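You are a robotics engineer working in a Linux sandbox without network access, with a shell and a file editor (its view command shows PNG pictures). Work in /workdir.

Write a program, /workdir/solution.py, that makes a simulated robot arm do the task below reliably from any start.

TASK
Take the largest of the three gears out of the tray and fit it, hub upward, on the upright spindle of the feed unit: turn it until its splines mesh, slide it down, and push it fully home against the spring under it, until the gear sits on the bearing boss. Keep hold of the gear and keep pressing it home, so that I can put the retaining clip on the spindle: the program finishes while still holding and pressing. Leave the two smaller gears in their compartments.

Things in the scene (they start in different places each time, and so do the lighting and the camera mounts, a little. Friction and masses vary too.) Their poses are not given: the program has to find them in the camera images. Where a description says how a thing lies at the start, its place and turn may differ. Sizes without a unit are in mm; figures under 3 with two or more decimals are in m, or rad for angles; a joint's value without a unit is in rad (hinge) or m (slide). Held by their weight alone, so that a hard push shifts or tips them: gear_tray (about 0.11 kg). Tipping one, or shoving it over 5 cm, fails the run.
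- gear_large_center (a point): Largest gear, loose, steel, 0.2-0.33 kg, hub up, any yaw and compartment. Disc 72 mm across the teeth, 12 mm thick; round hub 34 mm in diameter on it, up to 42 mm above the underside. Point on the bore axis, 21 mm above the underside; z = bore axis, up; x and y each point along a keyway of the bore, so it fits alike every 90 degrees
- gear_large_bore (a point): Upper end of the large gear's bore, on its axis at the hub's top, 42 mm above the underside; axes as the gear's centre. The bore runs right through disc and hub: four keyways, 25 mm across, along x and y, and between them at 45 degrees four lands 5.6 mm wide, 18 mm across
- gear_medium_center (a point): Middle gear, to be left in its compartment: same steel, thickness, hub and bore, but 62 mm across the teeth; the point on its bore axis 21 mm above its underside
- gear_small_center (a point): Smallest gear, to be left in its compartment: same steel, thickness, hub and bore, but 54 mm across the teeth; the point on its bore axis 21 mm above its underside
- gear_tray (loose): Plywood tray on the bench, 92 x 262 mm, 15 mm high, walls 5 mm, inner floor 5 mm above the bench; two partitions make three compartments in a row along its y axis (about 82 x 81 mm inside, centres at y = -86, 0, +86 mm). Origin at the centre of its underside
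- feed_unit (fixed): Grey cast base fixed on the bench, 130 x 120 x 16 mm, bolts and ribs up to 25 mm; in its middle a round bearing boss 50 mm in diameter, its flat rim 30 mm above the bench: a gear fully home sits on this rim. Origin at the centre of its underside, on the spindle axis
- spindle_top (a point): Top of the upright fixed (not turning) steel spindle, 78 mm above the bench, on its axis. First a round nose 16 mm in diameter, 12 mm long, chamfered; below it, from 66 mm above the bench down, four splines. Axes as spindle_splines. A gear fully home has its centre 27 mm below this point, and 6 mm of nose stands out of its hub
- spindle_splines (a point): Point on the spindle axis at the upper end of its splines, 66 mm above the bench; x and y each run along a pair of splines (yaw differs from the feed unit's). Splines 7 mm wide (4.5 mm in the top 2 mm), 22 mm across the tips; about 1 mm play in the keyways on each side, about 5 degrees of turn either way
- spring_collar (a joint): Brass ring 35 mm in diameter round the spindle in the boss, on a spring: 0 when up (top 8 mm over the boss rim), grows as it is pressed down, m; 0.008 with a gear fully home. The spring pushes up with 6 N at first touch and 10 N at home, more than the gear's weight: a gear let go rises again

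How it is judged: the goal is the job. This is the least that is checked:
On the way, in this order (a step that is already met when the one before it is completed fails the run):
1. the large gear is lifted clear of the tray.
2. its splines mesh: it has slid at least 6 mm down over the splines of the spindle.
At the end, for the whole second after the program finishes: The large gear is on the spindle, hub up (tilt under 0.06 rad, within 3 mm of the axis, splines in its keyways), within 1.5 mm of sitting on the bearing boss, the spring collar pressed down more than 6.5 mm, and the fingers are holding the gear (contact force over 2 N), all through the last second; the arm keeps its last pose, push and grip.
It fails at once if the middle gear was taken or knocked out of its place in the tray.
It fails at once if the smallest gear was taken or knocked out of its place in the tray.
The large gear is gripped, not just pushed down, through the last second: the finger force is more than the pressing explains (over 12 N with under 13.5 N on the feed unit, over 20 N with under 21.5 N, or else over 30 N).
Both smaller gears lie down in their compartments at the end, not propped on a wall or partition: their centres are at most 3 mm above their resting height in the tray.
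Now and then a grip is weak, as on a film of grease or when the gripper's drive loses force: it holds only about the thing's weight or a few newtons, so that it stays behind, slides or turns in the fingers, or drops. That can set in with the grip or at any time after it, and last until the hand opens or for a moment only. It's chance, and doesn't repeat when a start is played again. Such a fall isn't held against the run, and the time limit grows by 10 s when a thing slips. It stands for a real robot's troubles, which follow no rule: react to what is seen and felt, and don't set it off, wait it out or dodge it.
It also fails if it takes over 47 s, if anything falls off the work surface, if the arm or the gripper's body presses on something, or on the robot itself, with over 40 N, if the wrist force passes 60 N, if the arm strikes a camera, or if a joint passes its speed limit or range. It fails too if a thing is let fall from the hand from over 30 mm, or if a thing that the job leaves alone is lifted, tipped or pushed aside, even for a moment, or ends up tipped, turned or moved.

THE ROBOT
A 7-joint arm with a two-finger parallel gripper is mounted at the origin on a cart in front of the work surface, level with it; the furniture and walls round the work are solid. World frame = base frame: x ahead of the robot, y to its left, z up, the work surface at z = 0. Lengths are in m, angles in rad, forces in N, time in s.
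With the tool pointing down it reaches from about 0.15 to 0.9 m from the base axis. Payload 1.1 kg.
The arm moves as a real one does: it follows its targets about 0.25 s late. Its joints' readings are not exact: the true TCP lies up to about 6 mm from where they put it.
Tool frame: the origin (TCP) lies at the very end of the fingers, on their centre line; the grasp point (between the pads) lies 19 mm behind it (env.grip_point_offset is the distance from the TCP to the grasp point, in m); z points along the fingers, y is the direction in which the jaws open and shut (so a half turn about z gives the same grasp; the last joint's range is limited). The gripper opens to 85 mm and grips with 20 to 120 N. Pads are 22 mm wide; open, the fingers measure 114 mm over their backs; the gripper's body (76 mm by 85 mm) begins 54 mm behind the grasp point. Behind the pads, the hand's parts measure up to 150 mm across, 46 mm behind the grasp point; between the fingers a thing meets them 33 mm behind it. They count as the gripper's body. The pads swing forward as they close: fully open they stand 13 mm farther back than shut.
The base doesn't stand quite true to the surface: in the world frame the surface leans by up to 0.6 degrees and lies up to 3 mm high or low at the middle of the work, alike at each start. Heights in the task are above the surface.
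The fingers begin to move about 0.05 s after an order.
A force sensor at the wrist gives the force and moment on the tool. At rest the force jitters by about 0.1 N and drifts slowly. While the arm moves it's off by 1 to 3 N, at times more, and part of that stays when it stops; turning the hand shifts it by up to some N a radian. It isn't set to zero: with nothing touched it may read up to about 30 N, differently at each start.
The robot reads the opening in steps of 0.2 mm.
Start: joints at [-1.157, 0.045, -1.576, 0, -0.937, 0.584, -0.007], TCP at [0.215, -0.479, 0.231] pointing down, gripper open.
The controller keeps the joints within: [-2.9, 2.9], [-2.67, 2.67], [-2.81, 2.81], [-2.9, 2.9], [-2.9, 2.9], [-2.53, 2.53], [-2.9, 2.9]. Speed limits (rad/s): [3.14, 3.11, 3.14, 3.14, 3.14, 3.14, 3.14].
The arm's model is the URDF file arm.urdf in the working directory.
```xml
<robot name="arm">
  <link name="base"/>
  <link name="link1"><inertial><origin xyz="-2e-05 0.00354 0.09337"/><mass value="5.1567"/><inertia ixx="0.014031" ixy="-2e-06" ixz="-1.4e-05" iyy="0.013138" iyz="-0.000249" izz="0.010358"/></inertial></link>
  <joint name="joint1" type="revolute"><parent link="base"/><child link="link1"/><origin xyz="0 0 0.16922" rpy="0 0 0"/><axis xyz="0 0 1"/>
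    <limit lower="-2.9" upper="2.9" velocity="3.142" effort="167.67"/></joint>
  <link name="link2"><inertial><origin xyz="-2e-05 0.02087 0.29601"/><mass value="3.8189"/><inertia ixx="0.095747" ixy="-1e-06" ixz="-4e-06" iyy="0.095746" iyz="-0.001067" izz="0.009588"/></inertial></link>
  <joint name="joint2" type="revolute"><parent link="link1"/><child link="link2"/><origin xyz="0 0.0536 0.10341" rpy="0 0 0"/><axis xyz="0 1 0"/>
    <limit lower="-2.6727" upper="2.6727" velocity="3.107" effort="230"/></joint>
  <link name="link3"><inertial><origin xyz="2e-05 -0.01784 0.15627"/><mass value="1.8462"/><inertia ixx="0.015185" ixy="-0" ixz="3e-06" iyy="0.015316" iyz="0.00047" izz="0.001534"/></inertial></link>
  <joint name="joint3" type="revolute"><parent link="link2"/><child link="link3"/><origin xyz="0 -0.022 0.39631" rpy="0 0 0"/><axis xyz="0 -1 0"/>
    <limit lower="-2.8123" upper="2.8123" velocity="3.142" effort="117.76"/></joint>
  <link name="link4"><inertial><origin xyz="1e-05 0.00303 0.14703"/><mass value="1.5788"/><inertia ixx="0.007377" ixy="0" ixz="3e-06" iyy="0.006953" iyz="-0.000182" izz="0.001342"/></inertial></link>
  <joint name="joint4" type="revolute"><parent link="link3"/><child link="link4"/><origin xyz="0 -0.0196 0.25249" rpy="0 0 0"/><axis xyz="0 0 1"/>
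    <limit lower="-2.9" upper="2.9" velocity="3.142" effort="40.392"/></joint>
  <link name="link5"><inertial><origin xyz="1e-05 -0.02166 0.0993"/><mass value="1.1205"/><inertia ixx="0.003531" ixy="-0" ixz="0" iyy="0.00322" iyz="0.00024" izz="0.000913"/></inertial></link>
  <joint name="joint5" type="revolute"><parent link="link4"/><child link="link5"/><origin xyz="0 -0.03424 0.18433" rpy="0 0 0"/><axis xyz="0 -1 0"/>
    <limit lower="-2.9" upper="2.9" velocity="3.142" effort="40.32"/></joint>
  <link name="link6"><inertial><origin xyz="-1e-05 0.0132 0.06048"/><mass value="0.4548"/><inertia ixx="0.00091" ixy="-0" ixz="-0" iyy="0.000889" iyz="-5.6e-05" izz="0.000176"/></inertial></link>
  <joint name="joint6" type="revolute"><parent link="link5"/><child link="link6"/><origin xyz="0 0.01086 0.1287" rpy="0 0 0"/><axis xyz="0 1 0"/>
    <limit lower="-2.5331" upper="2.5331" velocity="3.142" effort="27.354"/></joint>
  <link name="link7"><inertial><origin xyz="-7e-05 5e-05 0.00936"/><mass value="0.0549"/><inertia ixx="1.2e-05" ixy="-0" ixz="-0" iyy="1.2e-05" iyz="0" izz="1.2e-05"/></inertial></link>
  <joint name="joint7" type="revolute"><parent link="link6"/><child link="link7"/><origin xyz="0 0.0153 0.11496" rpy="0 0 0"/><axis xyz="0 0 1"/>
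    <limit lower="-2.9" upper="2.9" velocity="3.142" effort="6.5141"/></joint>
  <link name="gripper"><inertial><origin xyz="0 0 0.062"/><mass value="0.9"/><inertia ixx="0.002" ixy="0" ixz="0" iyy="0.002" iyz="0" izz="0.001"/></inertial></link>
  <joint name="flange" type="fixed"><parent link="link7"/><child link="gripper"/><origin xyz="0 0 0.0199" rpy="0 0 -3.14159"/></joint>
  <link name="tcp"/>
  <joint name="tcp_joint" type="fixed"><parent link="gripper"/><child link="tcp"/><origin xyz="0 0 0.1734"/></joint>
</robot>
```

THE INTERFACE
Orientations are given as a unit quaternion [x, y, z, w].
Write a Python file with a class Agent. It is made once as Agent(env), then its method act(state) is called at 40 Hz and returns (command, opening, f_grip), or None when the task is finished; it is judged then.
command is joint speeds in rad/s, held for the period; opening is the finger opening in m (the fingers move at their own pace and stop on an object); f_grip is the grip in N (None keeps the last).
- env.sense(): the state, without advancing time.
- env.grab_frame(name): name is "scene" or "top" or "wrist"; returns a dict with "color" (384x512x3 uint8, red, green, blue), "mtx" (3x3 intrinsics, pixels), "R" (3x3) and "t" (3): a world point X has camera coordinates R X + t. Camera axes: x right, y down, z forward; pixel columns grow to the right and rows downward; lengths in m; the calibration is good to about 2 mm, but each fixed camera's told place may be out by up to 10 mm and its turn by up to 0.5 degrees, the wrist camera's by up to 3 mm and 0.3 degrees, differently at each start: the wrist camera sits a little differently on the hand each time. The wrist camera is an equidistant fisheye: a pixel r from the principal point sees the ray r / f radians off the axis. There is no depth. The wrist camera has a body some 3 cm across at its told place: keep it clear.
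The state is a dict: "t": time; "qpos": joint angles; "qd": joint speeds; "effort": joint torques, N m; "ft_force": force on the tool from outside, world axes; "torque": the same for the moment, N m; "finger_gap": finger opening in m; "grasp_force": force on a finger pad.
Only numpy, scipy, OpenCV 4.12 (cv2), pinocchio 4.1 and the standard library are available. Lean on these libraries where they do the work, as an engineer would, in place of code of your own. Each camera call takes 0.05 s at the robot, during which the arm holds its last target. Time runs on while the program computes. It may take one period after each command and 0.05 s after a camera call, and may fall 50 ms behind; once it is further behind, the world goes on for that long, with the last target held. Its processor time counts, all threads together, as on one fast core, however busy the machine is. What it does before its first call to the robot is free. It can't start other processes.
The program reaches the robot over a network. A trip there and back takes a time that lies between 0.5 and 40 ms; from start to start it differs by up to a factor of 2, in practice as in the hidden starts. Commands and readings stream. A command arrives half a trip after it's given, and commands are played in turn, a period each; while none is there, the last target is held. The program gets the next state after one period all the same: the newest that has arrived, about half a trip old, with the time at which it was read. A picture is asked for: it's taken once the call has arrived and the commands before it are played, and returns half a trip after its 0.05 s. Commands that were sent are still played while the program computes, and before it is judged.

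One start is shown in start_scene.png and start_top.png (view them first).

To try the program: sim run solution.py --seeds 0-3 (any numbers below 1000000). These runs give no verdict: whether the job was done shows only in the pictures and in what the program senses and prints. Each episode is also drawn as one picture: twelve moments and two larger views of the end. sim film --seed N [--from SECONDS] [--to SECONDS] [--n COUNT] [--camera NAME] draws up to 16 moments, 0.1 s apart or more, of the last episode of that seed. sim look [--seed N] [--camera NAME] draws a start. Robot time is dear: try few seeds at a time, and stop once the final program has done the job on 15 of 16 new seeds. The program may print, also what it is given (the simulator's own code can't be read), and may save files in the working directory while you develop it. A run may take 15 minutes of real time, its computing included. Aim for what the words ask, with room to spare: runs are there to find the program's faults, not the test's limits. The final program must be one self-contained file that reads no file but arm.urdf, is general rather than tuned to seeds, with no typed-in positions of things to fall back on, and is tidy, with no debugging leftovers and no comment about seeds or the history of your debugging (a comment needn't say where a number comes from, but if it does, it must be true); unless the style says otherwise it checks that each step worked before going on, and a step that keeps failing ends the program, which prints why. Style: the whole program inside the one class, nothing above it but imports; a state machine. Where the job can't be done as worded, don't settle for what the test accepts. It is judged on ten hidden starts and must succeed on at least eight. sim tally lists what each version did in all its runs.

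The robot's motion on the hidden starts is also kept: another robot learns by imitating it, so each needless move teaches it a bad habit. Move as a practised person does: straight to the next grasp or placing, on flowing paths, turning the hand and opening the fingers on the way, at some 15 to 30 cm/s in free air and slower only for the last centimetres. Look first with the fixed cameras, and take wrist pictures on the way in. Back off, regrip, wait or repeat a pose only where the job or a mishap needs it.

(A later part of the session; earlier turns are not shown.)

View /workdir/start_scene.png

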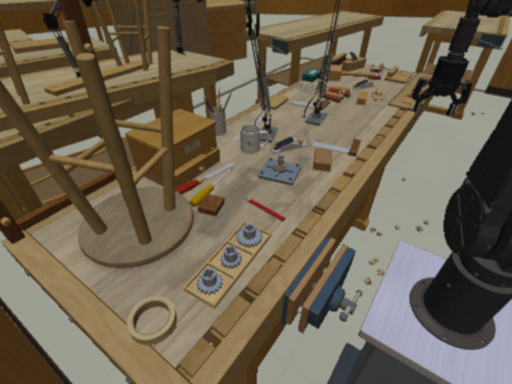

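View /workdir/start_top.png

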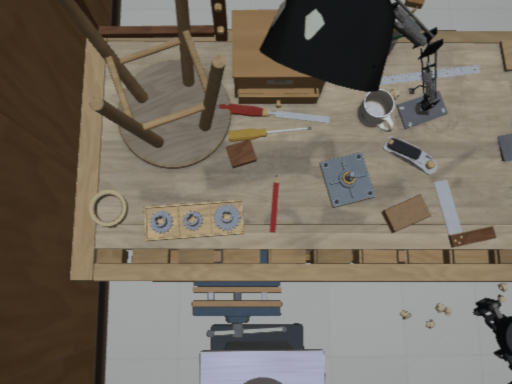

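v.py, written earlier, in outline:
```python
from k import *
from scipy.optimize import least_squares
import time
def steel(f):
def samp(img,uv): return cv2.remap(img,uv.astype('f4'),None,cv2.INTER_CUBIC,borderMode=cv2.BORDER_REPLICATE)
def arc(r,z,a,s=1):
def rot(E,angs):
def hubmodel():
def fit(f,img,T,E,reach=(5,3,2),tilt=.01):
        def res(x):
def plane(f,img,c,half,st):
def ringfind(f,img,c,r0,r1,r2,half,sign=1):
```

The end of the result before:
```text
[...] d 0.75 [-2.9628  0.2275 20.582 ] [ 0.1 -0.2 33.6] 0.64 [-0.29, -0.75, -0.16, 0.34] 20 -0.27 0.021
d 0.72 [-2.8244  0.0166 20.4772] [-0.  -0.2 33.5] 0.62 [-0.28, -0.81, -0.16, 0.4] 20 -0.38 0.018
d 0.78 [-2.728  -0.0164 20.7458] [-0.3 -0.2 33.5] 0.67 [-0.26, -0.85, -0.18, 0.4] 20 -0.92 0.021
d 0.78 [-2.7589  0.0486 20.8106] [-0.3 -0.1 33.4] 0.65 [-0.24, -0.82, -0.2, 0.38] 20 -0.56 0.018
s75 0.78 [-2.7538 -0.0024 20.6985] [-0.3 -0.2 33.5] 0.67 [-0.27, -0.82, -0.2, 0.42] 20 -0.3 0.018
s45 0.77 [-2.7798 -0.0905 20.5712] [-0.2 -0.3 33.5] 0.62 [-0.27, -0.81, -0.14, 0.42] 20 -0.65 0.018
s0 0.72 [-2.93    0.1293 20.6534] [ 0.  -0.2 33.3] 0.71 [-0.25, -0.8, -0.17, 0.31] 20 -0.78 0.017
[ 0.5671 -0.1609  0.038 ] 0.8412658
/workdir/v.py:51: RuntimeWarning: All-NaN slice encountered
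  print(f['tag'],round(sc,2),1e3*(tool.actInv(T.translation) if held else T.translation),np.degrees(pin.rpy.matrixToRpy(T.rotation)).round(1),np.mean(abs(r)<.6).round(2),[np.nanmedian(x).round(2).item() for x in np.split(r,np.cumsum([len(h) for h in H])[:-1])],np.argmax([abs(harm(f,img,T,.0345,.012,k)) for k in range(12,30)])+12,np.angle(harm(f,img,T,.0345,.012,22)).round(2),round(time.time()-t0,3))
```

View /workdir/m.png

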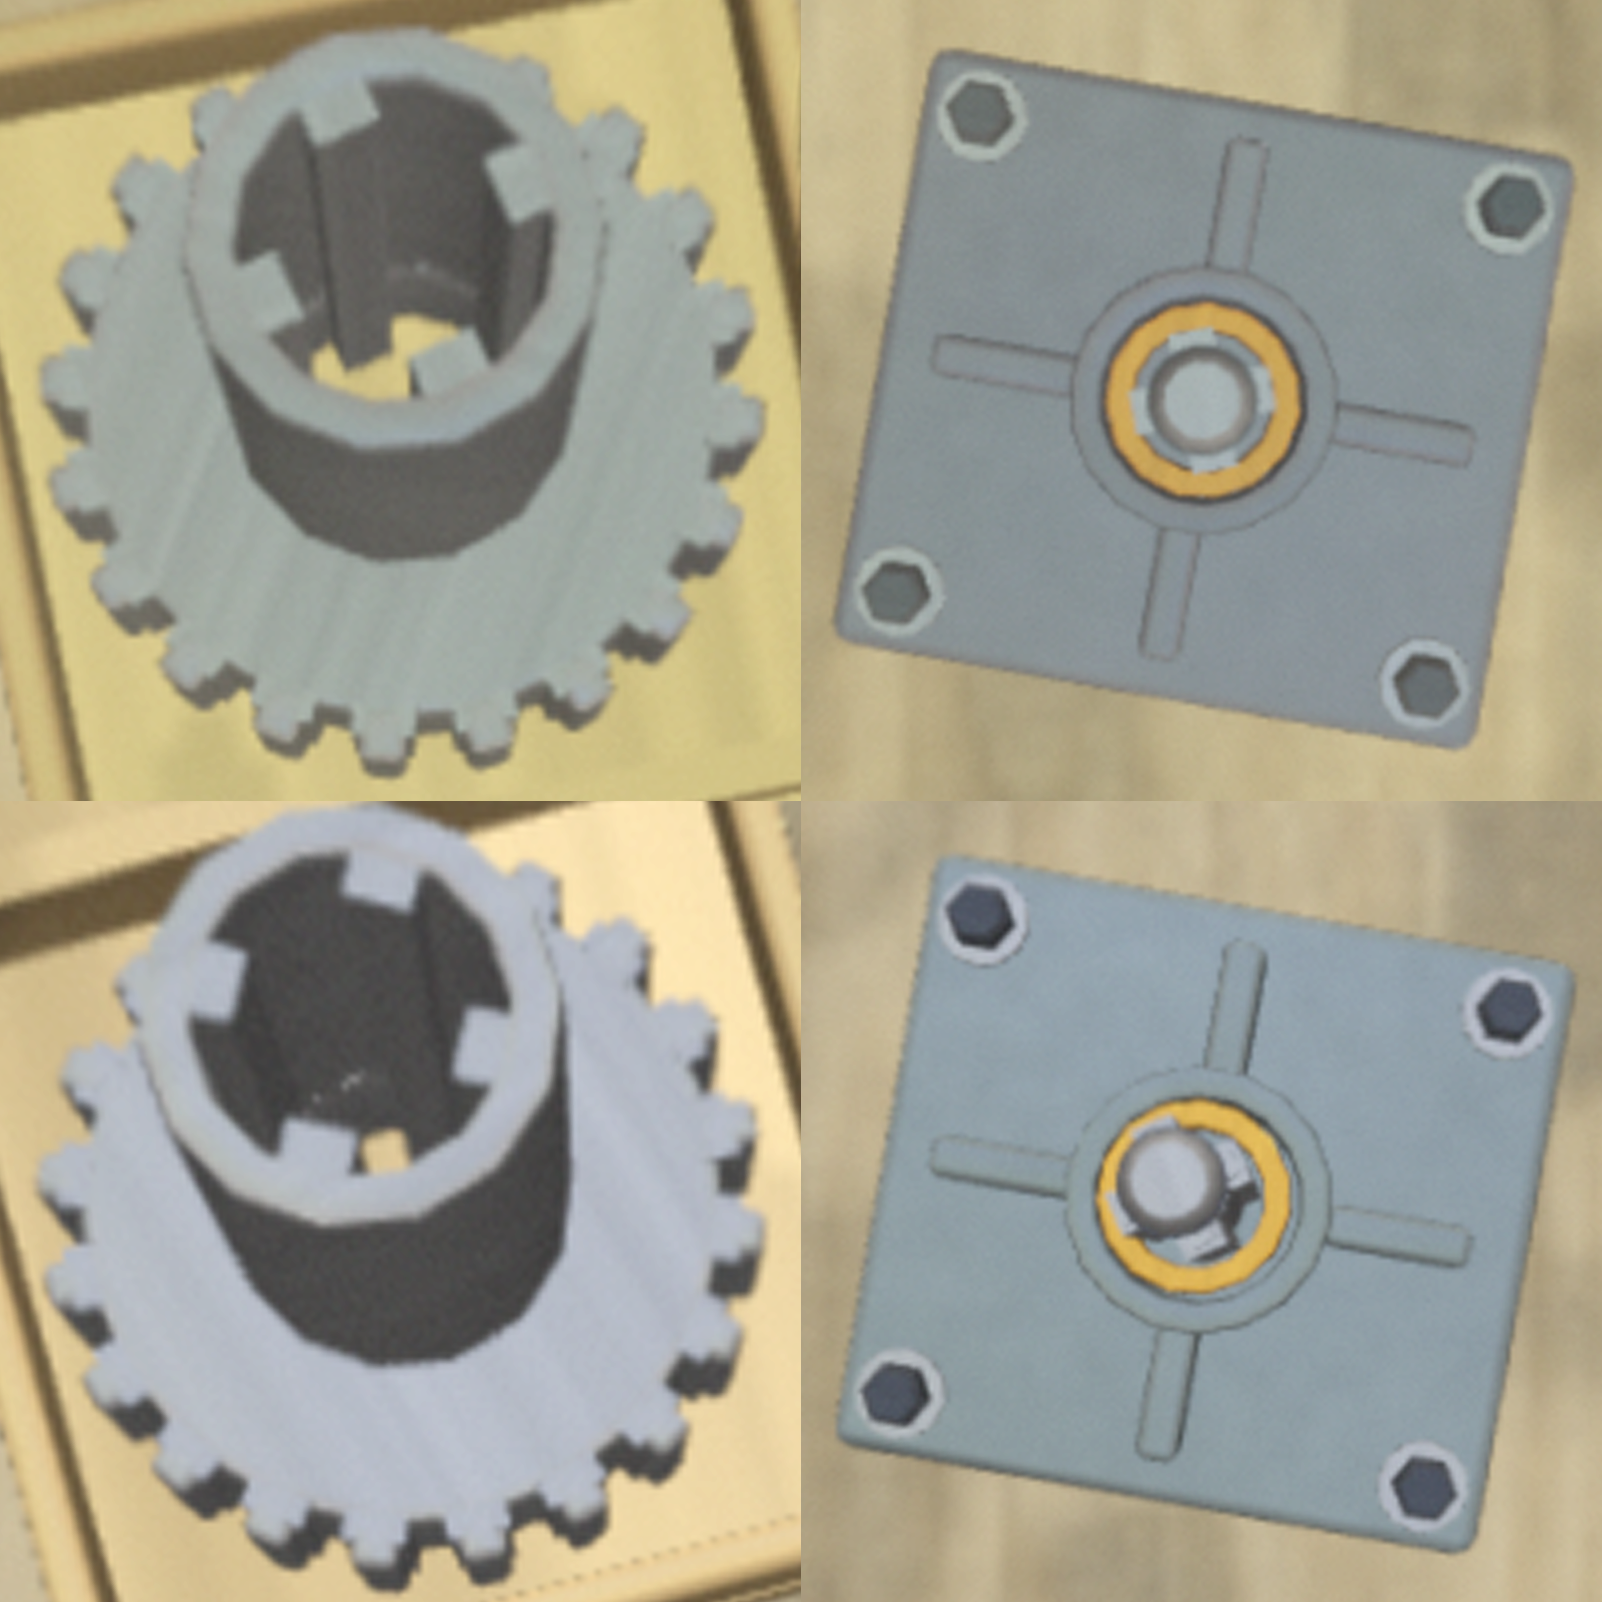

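```bash
cd /workdir; cat > t2.py <<'E'
from v import *
out=[]
for n in sorted(glob.glob('data/p1*')):
    log,fr=pickle.load(open(n,'rb'));t={f['tag']:f for f in fr};row=[]
    for tag,zt in(('g',-.013),('lift',-.002)):
      f=t[tag];T=fk(f['st']['qpos']);h=f['st']['finger_gap']/2
      for s in(-1,1):
        P=np.array([[x,s*y,z] for x,y,z in[(.011,h,zt),(.011,h+.007,zt),(-.011,h,zt),(.011,h,zt-.037),(-.011,h,zt-.037)]])
        uv=proj(f,P@T.rotation.T+T.translation);o=uv[0].astype(int)-[30,15]
        im=cv2.resize(cv2.convertScaleAbs(f['color'][o[1]:o[1]+100,o[0]:o[0]+60,::-1],alpha=1.8),None,fx=7,fy=7,interpolation=cv2.INTER_CUBIC)
        for p in uv: cv2.circle(im,tuple(((p-o+.5)*7).astype(int)),3,(0,0,255),-1)
        row.append(im)
    out.append(np.hstack(row))
cv2.imwrite('m.png',np.vstack(out))
E
python3 t2.py
```

View /workdir/m.png

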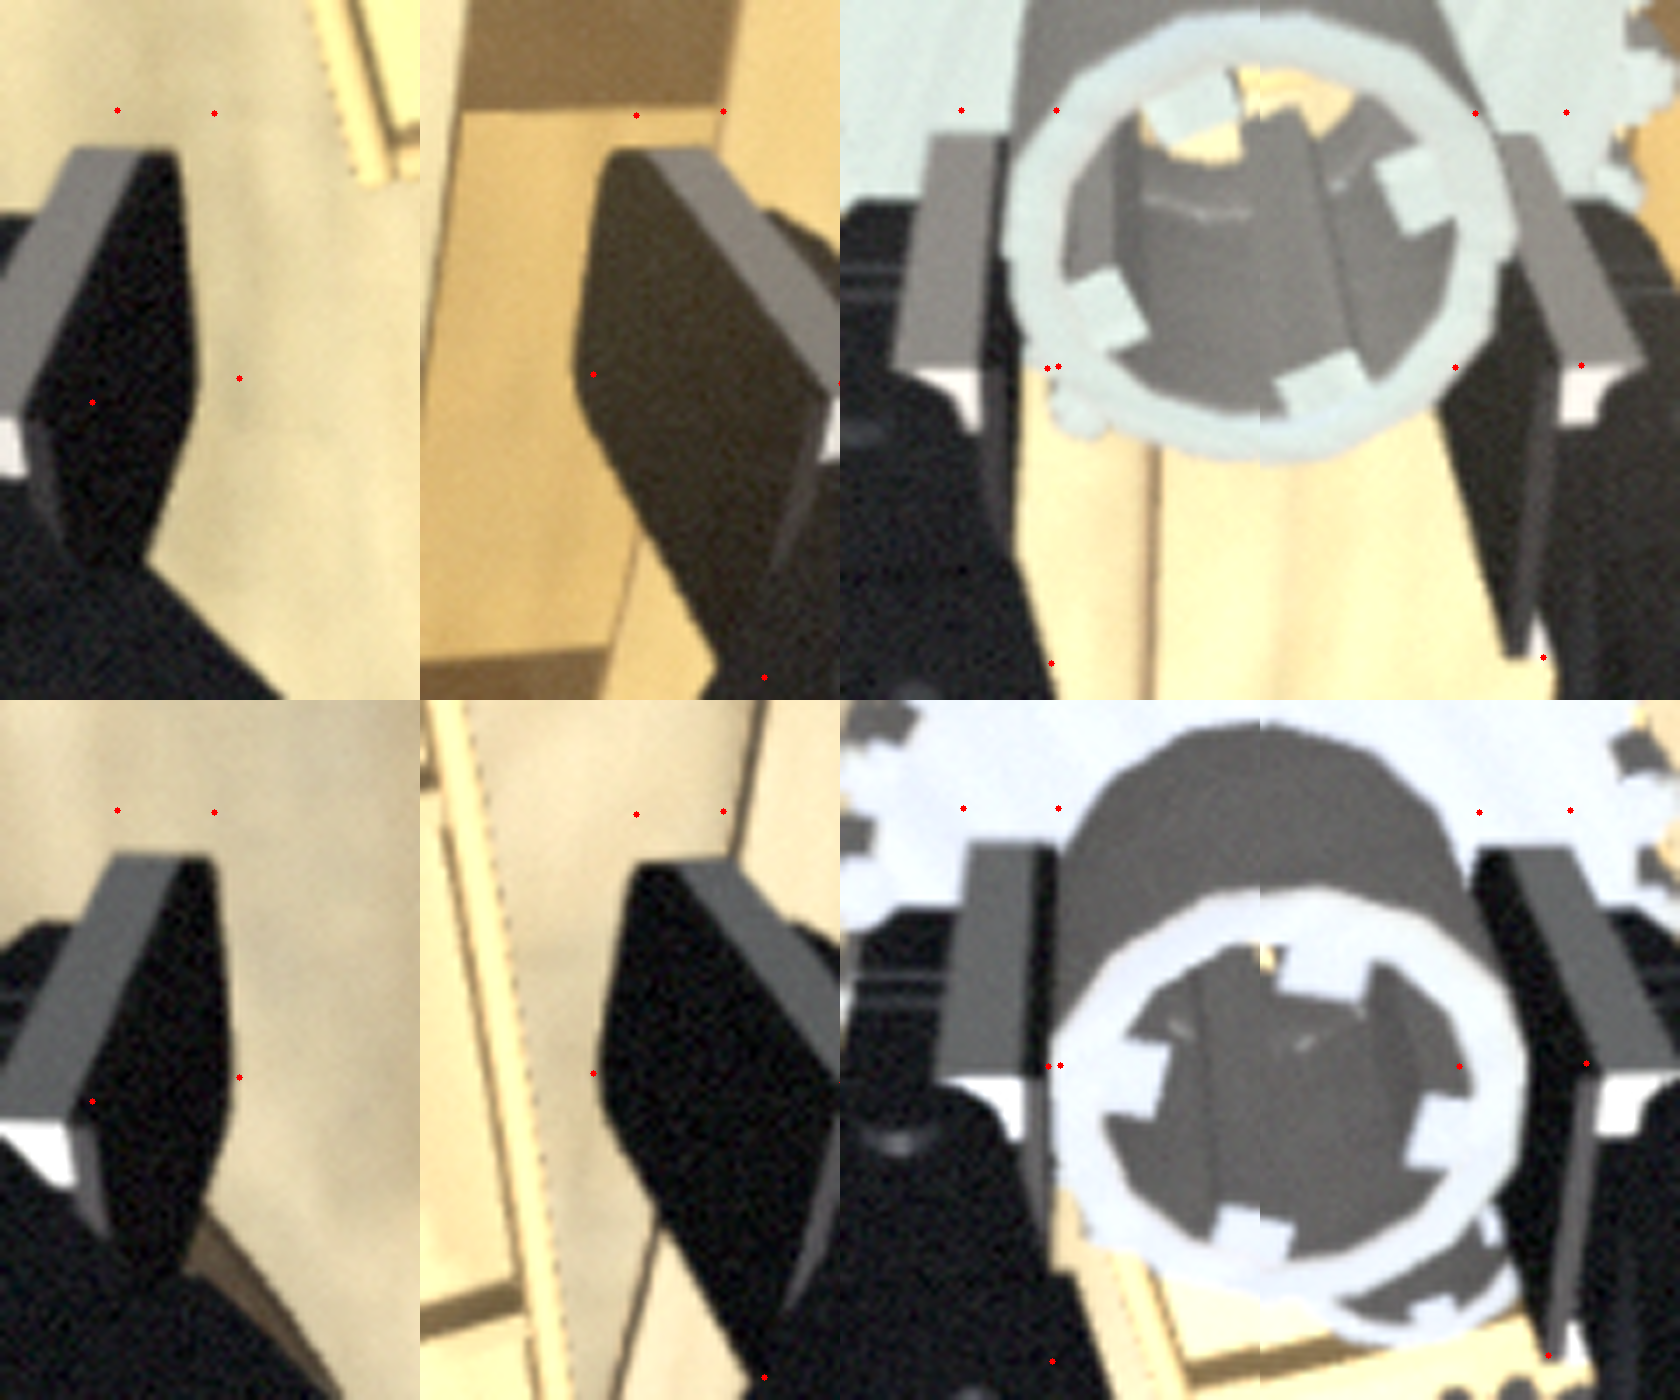

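```bash
cd /workdir; cat > v2.py <<'E'
from v import *
def chans(f):
    c=f['color'].astype('f4')+5;return np.dstack([cv2.cvtColor(c,cv2.COLOR_RGB2GRAY),150*np.log(c[...,2]/c[...,0])])
# E columns: xyz, normal, channel, sign, only if facing
def tag(E,ch,sg,fac): return np.c_[E,np.tile([ch,sg,fac],(len(E),1))]
def circ(n): return np.linspace(0,2*np.pi,n,endpoint=False)
def gearmodel():
    land=np.array([[.009,y,.042,-1,0,0] for y in np.linspace(-.0018,.0018,4)]+[[x,s*.0028,.042,0,s,0] for x in(.010,.011) for s in(-1,1)])
    fl=np.array([[.034,s*.0024,.012,0,s,0] for s in(-1,1)])
    return [tag(e,0,1,1) for e in[arc(.0168,.042,circ(56)),rot(arc(.0128,.042,np.linspace(-.42,.42,9),-1),Q),rot(land[:4],Q+np.pi/4),rot(land[4:],Q+np.pi/4),rot(arc(.036,.012,np.array([-.02,.02])),circ(20)),rot(arc(.0315,.012,np.array([-.02,.02])),circ(20)+np.pi/20),rot(fl,circ(20))]]+[tag(arc(.0168,.012,circ(56)),0,-1,1)]
def unitmodel():
    pl=np.array([[.065,y,.014,1,0,0] for y in np.linspace(-.05,.05,16)]+[[x,.06,.014,0,1,0] for x in np.linspace(-.055,.055,16)])
    return [tag(rot(pl,[0,np.pi]),1,1,0),tag(arc(.0175,.038,circ(32)),1,-1,0),tag(arc(.0125,.038,circ(32)),1,1,0),tag(arc(.0065,.078,circ(32)),0,1,0)]
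def fit(f,img,T,E,reach=(5,3,2),tilt=.01,lock=False):
    cam=-f['R'].T@f['t'];i=np.arange(len(E))
    for w in reach:
        P=E[:,:3]@T.rotation.T;N=E[:,3:6]@T.rotation.T;c=T.translation
        view=cam-P-c;face=(view*N).sum(1)/np.linalg.norm(view,axis=1)
        low=(E[:,2]==.014)&(face>0);P[low]-=.014*T.rotation[:,2]
        uv=proj(f,P+c);tg=proj(f,P+c+1e-4*np.cross(T.rotation[:,2],N))-uv
        n=np.c_[-tg[:,1],tg[:,0]];n/=np.linalg.norm(n,axis=1)[:,None]
        s=np.arange(-w-1,w+1.01,.25);pr=samp(img,uv[:,None]+s[:,None]*n[:,None])[i,:,E[:,6].astype(int)]*E[:,7:8];g=pr[:,:-6]-pr[:,6:];s=s[3:-3]
        k=g[:,1:-1].argmax(1)+1;a,b,cc=g[i,k-1],g[i,k],g[i,k+1]
        vis=((E[:,8]==0)|(face>.06))&(uv>3).all(1)&(uv<[508,380]).all(1)
        ok=(b>12)&(b>=a)&(b>=cc)&vis;d=s[k]+.125*(a-cc)/np.minimum(a-2*b+cc,-1e-6)
        tgt=uv+d[:,None]*n
        def res(x):
            R=pin.exp3(x[3:]);return np.r_[((proj(f,P[ok]@R.T+c+x[:3])-tgt[ok])*n[ok]).sum(1),x[3:]*1e4 if lock else x[3:]*[.3/tilt,.3/tilt,.1]]
        o=least_squares(res,np.zeros(6),loss='soft_l1' if w>2 else 'cauchy',f_scale=.5,x_scale=[.001]*3+[.03]*3,max_nfev=8,ftol=1e-3)
        T=pin.SE3(pin.exp3(o.x[3:])@T.rotation,c+o.x[:3])
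    r=np.full(len(E),np.nan);r[ok]=-o.fun[:-3];return T,r,np.sum(abs(r)<.8)/max(vis.sum(),1)
def spl(f,T):
    a=circ(180);cam=T.actInv(-f['R'].T@f['t']);B=f['color'][...,2].astype('f4')
    P=np.stack([arc(r,.065,a)[:,:3] for r in(.009,.0095,.010)]);v=samp(B,proj(f,P@T.rotation.T+T.translation))
    sl=cam[:2]/(cam[2]-.065);vis=np.all([np.linalg.norm(P[...,:2]+sl*h,axis=-1)>.0084 for h in(.004,.008,.0115)],0)
    top=np.percentile(v[vis],90);v=np.clip(v/top,.7,.95)
    ys=np.radians(np.arange(-45,45));t=np.clip((.0035-abs((a-ys[:,None]+np.pi/4)%(np.pi/2)-np.pi/4)*.0095)/.001,-.5,.5)[:,np.nonzero(vis)[1]]
    c=np.corrcoef(t,v[vis])[-1,:-1];return np.degrees(ys[c.argmax()]+pin.rpy.matrixToRpy(T.rotation)[2]).round(1),c.max().round(2),np.hypot(*sl).round(2)
def med(r,H): return [np.nanmedian(x).round(2).item() for x in np.split(r,np.cumsum([len(h) for h in H])[:-1])]
if __name__=='__main__':
  import warnings;warnings.simplefilter('ignore')
  for n in sorted(glob.glob('data/p1*')):
    log,fr=pickle.load(open(n,'rb'));t={f['tag']:f for f in fr}
    fu=fk(t['s0']['st']['qpos']).translation;g=fk(t['grip']['st']['qpos']).translation
    f=t['g'];CT=fk(f['st']['qpos']).inverse()*pin.SE3(f['R'].T,-f['R'].T@f['t'])
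    H=gearmodel();E=np.vstack(H)
    for f in fr[10:-2]:
        tool=pin.SE3(f['R'].T,-f['R'].T@f['t'])*CT.inverse();held=f['tag'] not in('b','g','c','g2')
        t0=time.time();img=steel(f);c=tool.translation+[0,0,.021] if held else np.r_[g[:2],.047]
        c,sc=ringfind(f,img,c,12,17,19,20);T=pin.SE3(np.eye(3),c-[0,0,.042]);y=np.angle(-harm(f,img,T,.0107,.042,4))/4
        T.rotation=pin.rpy.rpyToMatrix(0,0,y);T,r,q=fit(f,chans(f),T,E)
        print(f['tag'],round(sc,2),(1e3*(tool.actInv(T.translation) if held else T.translation)).round(1),np.degrees(pin.rpy.matrixToRpy(T.rotation)).round(1),q.round(2),med(r,H),round(time.time()-t0,3))
    H=unitmodel();E=np.vstack(H)
    for f in fr[1:-2]:
        c,sc=ringfind(f,chans(f)[...,1].copy(),np.r_[fu[:2],.038],12.5,17.5,21,25,-1)
        if sc<.4: continue
        T,r,q=fit(f,chans(f),pin.SE3(pin.rpy.rpyToMatrix(0,0,-.17),c-[0,0,.038]),E)
        print(f['tag'],round(sc,2),(1e3*T.act(np.array([0,0,.078]))).round(1),np.degrees(pin.rpy.matrixToRpy(T.rotation)).round(1),q.round(2),med(r,H),*spl(f,T))
    e=np.array([[.0105,s*y,.013,1,0,0] for y in np.linspace(.045,.048,5) for s in(-1,1)]+[[x,s*.0425,.013,0,-s,0] for x in np.linspace(-.006,.006,8) for s in(-1,1)])
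    for f in fr[1:14:2]:
        tool=pin.SE3(f['R'].T,-f['R'].T@f['t'])*CT.inverse()
        T,r,q=fit(f,chans(f),tool*pin.SE3(np.diag([1.,-1,-1]),np.zeros(3)),tag(e,0,-1,0),(10,4,2),lock=True);print('tips',1e3*tool.actInv(T.translation),q)
E
OMP_NUM_THREADS=1 python3 v2.py
```

```text
b 0.1 [488.1 214.2   3.1] [15.  -1.7 -4.1] 0.25 [nan, -0.01, nan, nan, -0.13, 0.18, 0.16, 0.01] 0.28
b 0.62 [490.7 201.3   8.2] [  0.1  -0.2 -21.1] 0.87 [-0.17, 0.13, -0.17, -0.01, 0.2, 0.24, 0.21, -0.67] 0.028
b 0.47 [490.5 201.1   7.1] [ -0.3   0.1 -21.1] 0.91 [-0.1, 0.07, -0.11, 0.06, 0.21, 0.2, 0.18, -0.44] 0.032
g 0.41 [490.5 201.1   6.5] [ -0.2   0.1 -20.9] 0.94 [-0.04, 0.04, -0.2, 0.0, 0.04, 0.11, 0.34, -0.26] 0.028
c 0.41 [490.5 201.    6.6] [ -0.3   0.2 -21.1] 0.95 [-0.03, 0.07, -0.22, 0.08, 0.15, 0.17, 0.22, -0.29] 0.025
c 0.44 [490.6 200.7   7.1] [ -0.3   0.1 -21.3] 0.94 [-0.06, 0.01, -0.15, 0.08, 0.2, 0.18, 0.19, -0.4] 0.029
c 0.49 [490.8 200.4   8. ] [ -0.2   0.1 -21.1] 0.94 [-0.14, 0.04, -0.15, 0.16, 0.34, 0.22, 0.18, -0.58] 0.022
g2 0.52 [490.8 200.2   8.1] [ -0.3   0.  -21.1] 0.87 [-0.06, 0.06, -0.08, 0.12, 0.43, 0.16, 0.2, -0.72] 0.024
grip 0.61 [10.4 -2.  18.8] [ -0.2  -0.1 -19.7] 0.88 [-0.11, 0.12, -0.29, 0.08, 0.53, 0.18, 0.26, -0.67] 0.025
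lift 0.6 [10.5 -2.  19.1] [ -0.4  -0.1 -19.8] 0.88 [-0.15, 0.08, -0.09, 0.09, 0.43, 0.09, 0.2, -0.71] 0.023
d 0.6 [10.5 -2.1 19.1] [ -0.3  -0.2 -19.8] 0.86 [-0.06, 0.07, -0.1, 0.12, 0.4, 0.08, 0.21, -0.71] 0.021
d 0.6 [10.5 -2.  19.1] [ -0.4   0.  -19.9] 0.88 [-0.1, 0.03, -0.12, 0.15, 0.46, 0.18, 0.2, -0.73] 0.021
d 0.57 [10.6 -2.  19.1] [ -0.5  -0.  -20. ] 0.84 [-0.07, 0.03, -0.1, 0.15, 0.42, 0.1, 0.26, -0.78] 0.021
d 0.59 [10.6 -2.  19.1] [ -0.5  -0.1 -20. ] 0.86 [-0.08, 0.06, -0.11, 0.1, 0.44, 0.06, 0.18, -0.74] 0.021
s75 0.55 [10.5 -2.1 19. ] [ -0.3  -0.1 -20. ] 0.86 [-0.07, 0.09, -0.14, 0.12, 0.44, 0.1, 0.24, -0.67] 0.021
s45 0.6 [10.6 -2.1 19. ] [ -0.4  -0.1 -19.9] 0.88 [-0.12, 0.1, -0.08, 0.11, 0.36, 0.02, 0.22, -0.77] 0.022
s0 0.61 [10.6 -2.1 19. ] [ -0.4  -0.2 -19.9] 0.85 [-0.09, 0.08, -0.16, 0.08, 0.44, 0.05, 0.21, -0.71] 0.019
a 0.48 [ 604.9 -175.5   70.3] [ 1.   0.4 -9.1] 0.85 [0.01, 1.92, -0.33, nan] -22.1 0.11 1.52
a 0.57 [ 599.  -181.5   74.9] [ 0.6 -0.7 -9.9] 0.64 [0.01, 0.11, 0.02, -0.42] 10.1 0.41 1.31
a 0.65 [ 594.4 -187.1   76.9] [ 1.  -0.4 -9.7] 0.68 [0.05, 0.11, -0.09, -0.13] 11.3 0.67 0.93
a 0.77 [ 590.6 -191.9   80.6] [ 0.8  0.  -9.9] 0.75 [-0.05, 0.2, -0.1, 0.1] 9.1 0.74 0.48
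a 0.91 [ 590.2 -192.4   80.4] [  0.3   0.2 -10. ] 0.79 [-0.01, 0.04, 0.36, -1.17] 10.0 0.76 0.08
sp 0.95 [ 589.8 -192.6   80.3] [ 0.3 -0.1 -9.9] 0.78 [0.01, 0.04, 0.26, -1.44] 10.1 0.89 0.0
b 0.94 [ 589.8 -192.8   80.2] [  0.6  -0.1 -10. ] 0.77 [0.02, -0.0, 0.32, -1.31] 10.0 0.84 0.03
b 0.76 [ 589.9 -192.6   80. ] [  0.3  -0.1 -10. ] 0.73 [0.04, -0.01, 0.16, -1.62] 10.0 0.94 0.22
d 0.8 [ 589.8 -192.5   79.8] [  0.4  -0.2 -10. ] 0.75 [0.04, -0.02, 0.25, -1.21] 10.0 0.96 0.19
s75 0.92 [ 589.9 -193.1   80. ] [  0.9   0.1 -10. ] 0.79 [-0.01, -0.13, 0.36, -1.0] 10.0 0.89 0.09
s45 0.92 [ 590.  -192.6   80.4] [  0.5   0.  -10.1] 0.73 [0.01, 0.02, 0.18, -1.12] 9.9 0.7 0.07
tips [-1.6818 -2.6209 -1.2401] 0.9615384615384616
tips [-1.8145 -2.6203 -1.1532] 0.8461538461538461
tips [-1.6739 -2.6019 -1.1397] 1.0
tips [-1.7363 -2.6052 -1.1621] 0.8846153846153846
tips [-1.6557 -2.5984 -1.1846] 0.9615384615384616
tips [-2.6883 -3.1174  0.8744] 0.9615384615384616
tips [-1.6697 -2.6121 -1.1578] 0.9615384615384616
b 0.63 [578.1  58.2   7.2] [ 0.1 -0.1 31.7] 0.87 [-0.19, 0.04, -0.06, 0.19, 0.09, 0.26, 0.35, -0.69] 0.026
b 0.56 [577.9  58.1   6.5] [ 0.  -0.  31.7] 0.9 [-0.14, -0.01, 0.06, 0.04, 0.05, 0.29, 0.46, -0.61] 0.029
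b 0.5 [577.7  57.7   5.7] [-0.3 -0.  31.6] 0.96 [-0.06, 0.05, -0.06, 0.07, 0.07, 0.3, 0.36, -0.42] 0.028
g 0.48 [577.7  57.4   5.8] [-0.3 -0.1 31.6] 0.96 [-0.05, 0.02, -0.01, 0.03, 0.09, 0.26, 0.38, -0.38] 0.022
c 0.48 [577.6  57.3   6. ] [-0.1  0.1 31.7] 0.93 [-0.08, 0.08, -0.05, 0.08, 0.1, 0.26, 0.3, -0.3] 0.021
c 0.51 [577.7  57.1   6.1] [-0.1  0.1 31.7] 0.93 [-0.09, -0.01, 0.09, 0.15, 0.14, 0.39, 0.38, -0.44] 0.022
c 0.55 [577.8  56.7   6.7] [-0.3  0.2 31.5] 0.89 [-0.06, 0.03, -0.12, 0.23, 0.06, 0.24, 0.52, -0.68] 0.02
g2 0.58 [578.1  56.5   7.5] [-0.3  0.1 32. ] 0.85 [-0.06, 0.06, 0.03, 0.12, 0.25, 0.22, 0.14, -0.72] 0.019
grip 0.78 [-2.   0.2 19.4] [-0.1  0.1 34. ] 0.81 [-0.1, 0.08, -0.06, 0.2, 0.05, 0.28, 0.54, -0.77] 0.018
lift 0.74 [-2.   0.1 19.6] [-0.2  0.  34.3] 0.82 [-0.13, 0.15, -0.06, 0.33, 0.06, 0.22, 0.45, -0.78] 0.022
d 0.75 [-2.  -0.  19.5] [-0.3 -0.2 34.4] 0.79 [-0.1, 0.04, -0.04, 0.31, 0.1, 0.21, 0.8, -0.85] 0.023
d 0.72 [-2.  -0.  19.6] [-0.2 -0.1 34.4] 0.79 [-0.11, 0.08, -0.05, 0.29, 0.2, 0.2, 0.57, -0.84] 0.024
d 0.78 [-1.9 -0.  19.6] [-0.3 -0.  34.1] 0.79 [-0.11, 0.03, -0.01, 0.33, 0.13, 0.2, 0.7, -0.88] 0.025
d 0.78 [-1.9  0.  19.6] [-0.3  0.  34.3] 0.8 [-0.12, 0.09, -0.01, 0.28, 0.03, 0.25, 0.7, -0.83] 0.027
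s75 0.78 [-2.   0.1 19.6] [-0.2 -0.  34.1] 0.8 [-0.1, 0.02, 0.0, 0.31, 0.04, 0.22, 0.5, -0.82] 0.027
s45 0.77 [-2.   0.1 19.6] [-0.1  0.1 33.8] 0.84 [-0.11, 0.06, -0.06, 0.19, 0.15, 0.22, 0.61, -0.76] 0.026
s0 0.72 [-1.9  0.  19.5] [-0.3  0.  33.9] 0.82 [-0.1, 0.05, -0.03, 0.18, 0.16, 0.12, 0.45, -0.88] 0.026
a 0.53 [ 581.6 -147.1   69.7] [  0.2  -0.2 -10.1] 0.73 [-0.0, 0.28, -0.2, nan] 22.9 0.49 1.55
a 0.57 [ 577.2 -152.1   74.5] [ -0.5  -0.1 -10.3] 0.78 [-0.0, -0.14, -0.1, -0.26] 28.7 0.5 1.39
a 0.66 [ 573.  -155.5   76.6] [ -0.3  -0.2 -10.4] 0.66 [0.0, 0.09, 0.11, -0.34] 30.6 0.84 0.99
a 0.76 [ 569.5 -159.9   78.4] [  0.5  -0.1 -10.2] 0.72 [-0.04, 0.35, -0.37, -0.7] 24.8 0.92 0.49
a 0.91 [ 567.9 -161.1   79.5] [  0.1  -0.2 -10.2] 0.81 [-0.0, -0.0, 0.5, -1.07] 23.8 0.91 0.13
sp 0.87 [ 567.9 -161.4   79.6] [  0.    0.1 -10.1] 0.79 [-0.01, -0.04, 0.3, -1.09] 22.9 0.71 0.13
b 0.87 [ 567.9 -161.4   79.6] [  0.1   0.1 -10.1] 0.78 [-0.02, 0.04, 0.16, -1.2] 22.9 0.7 0.12
b 0.89 [ 567.8 -161.1   79.4] [ -0.    0.1 -10.1] 0.8 [0.0, -0.01, 0.41, -0.93] 22.9 0.81 0.12
b 0.79 [ 567.7 -161.    79.5] [ -0.1   0.  -10.2] 0.78 [0.04, 0.0, -0.15, -0.02] 22.8 0.8 0.23
b 0.67 [ 567.7 -161.    79.4] [ -0.5   0.1 -10. ] 0.94 [-0.02, 0.35, -0.32, nan] 27.0 0.57 0.42
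d 0.43 [ 568.9 -158.    80.4] [ -4.1   0.6 -10.2] 1.0 [-0.02, 0.05, nan, nan] -39.2 0.27 0.42
d 0.8 [ 567.5 -161.6   79.2] [ -0.3  -0.  -10.1] 0.78 [0.02, 0.05, -0.16, 0.33] 22.9 0.8 0.27
d 0.92 [ 567.5 -161.4   79.4] [ -0.1  -0.1 -10.1] 0.83 [-0.0, 0.04, 0.29, -0.71] 22.9 0.78 0.11
s75 0.91 [ 567.7 -161.1   79.5] [ -0.1  -0.  -10.2] 0.84 [-0.01, -0.01, 0.28, -0.7] 22.8 0.74 0.1
s45 0.84 [ 568.  -161.5   79.8] [  0.2   0.1 -10.2] 0.72 [0.01, 0.07, 0.17, -1.14] 22.8 0.93 0.17
tips [-2.9582 -0.1515 -0.7239] 1.0
tips [-2.7111 -0.1687 -0.3916] 0.8461538461538461
tips [-3.0052 -0.1084 -0.4117] 1.0
tips [-3.1372 -0.1388 -0.4231] 0.8076923076923077
tips [-3.1479 -0.1282 -0.4501] 0.8461538461538461
tips [-2.7163 -0.1139 -0.4741] 1.0
tips [-2.8116 -0.1289 -0.507 ] 1.0
```

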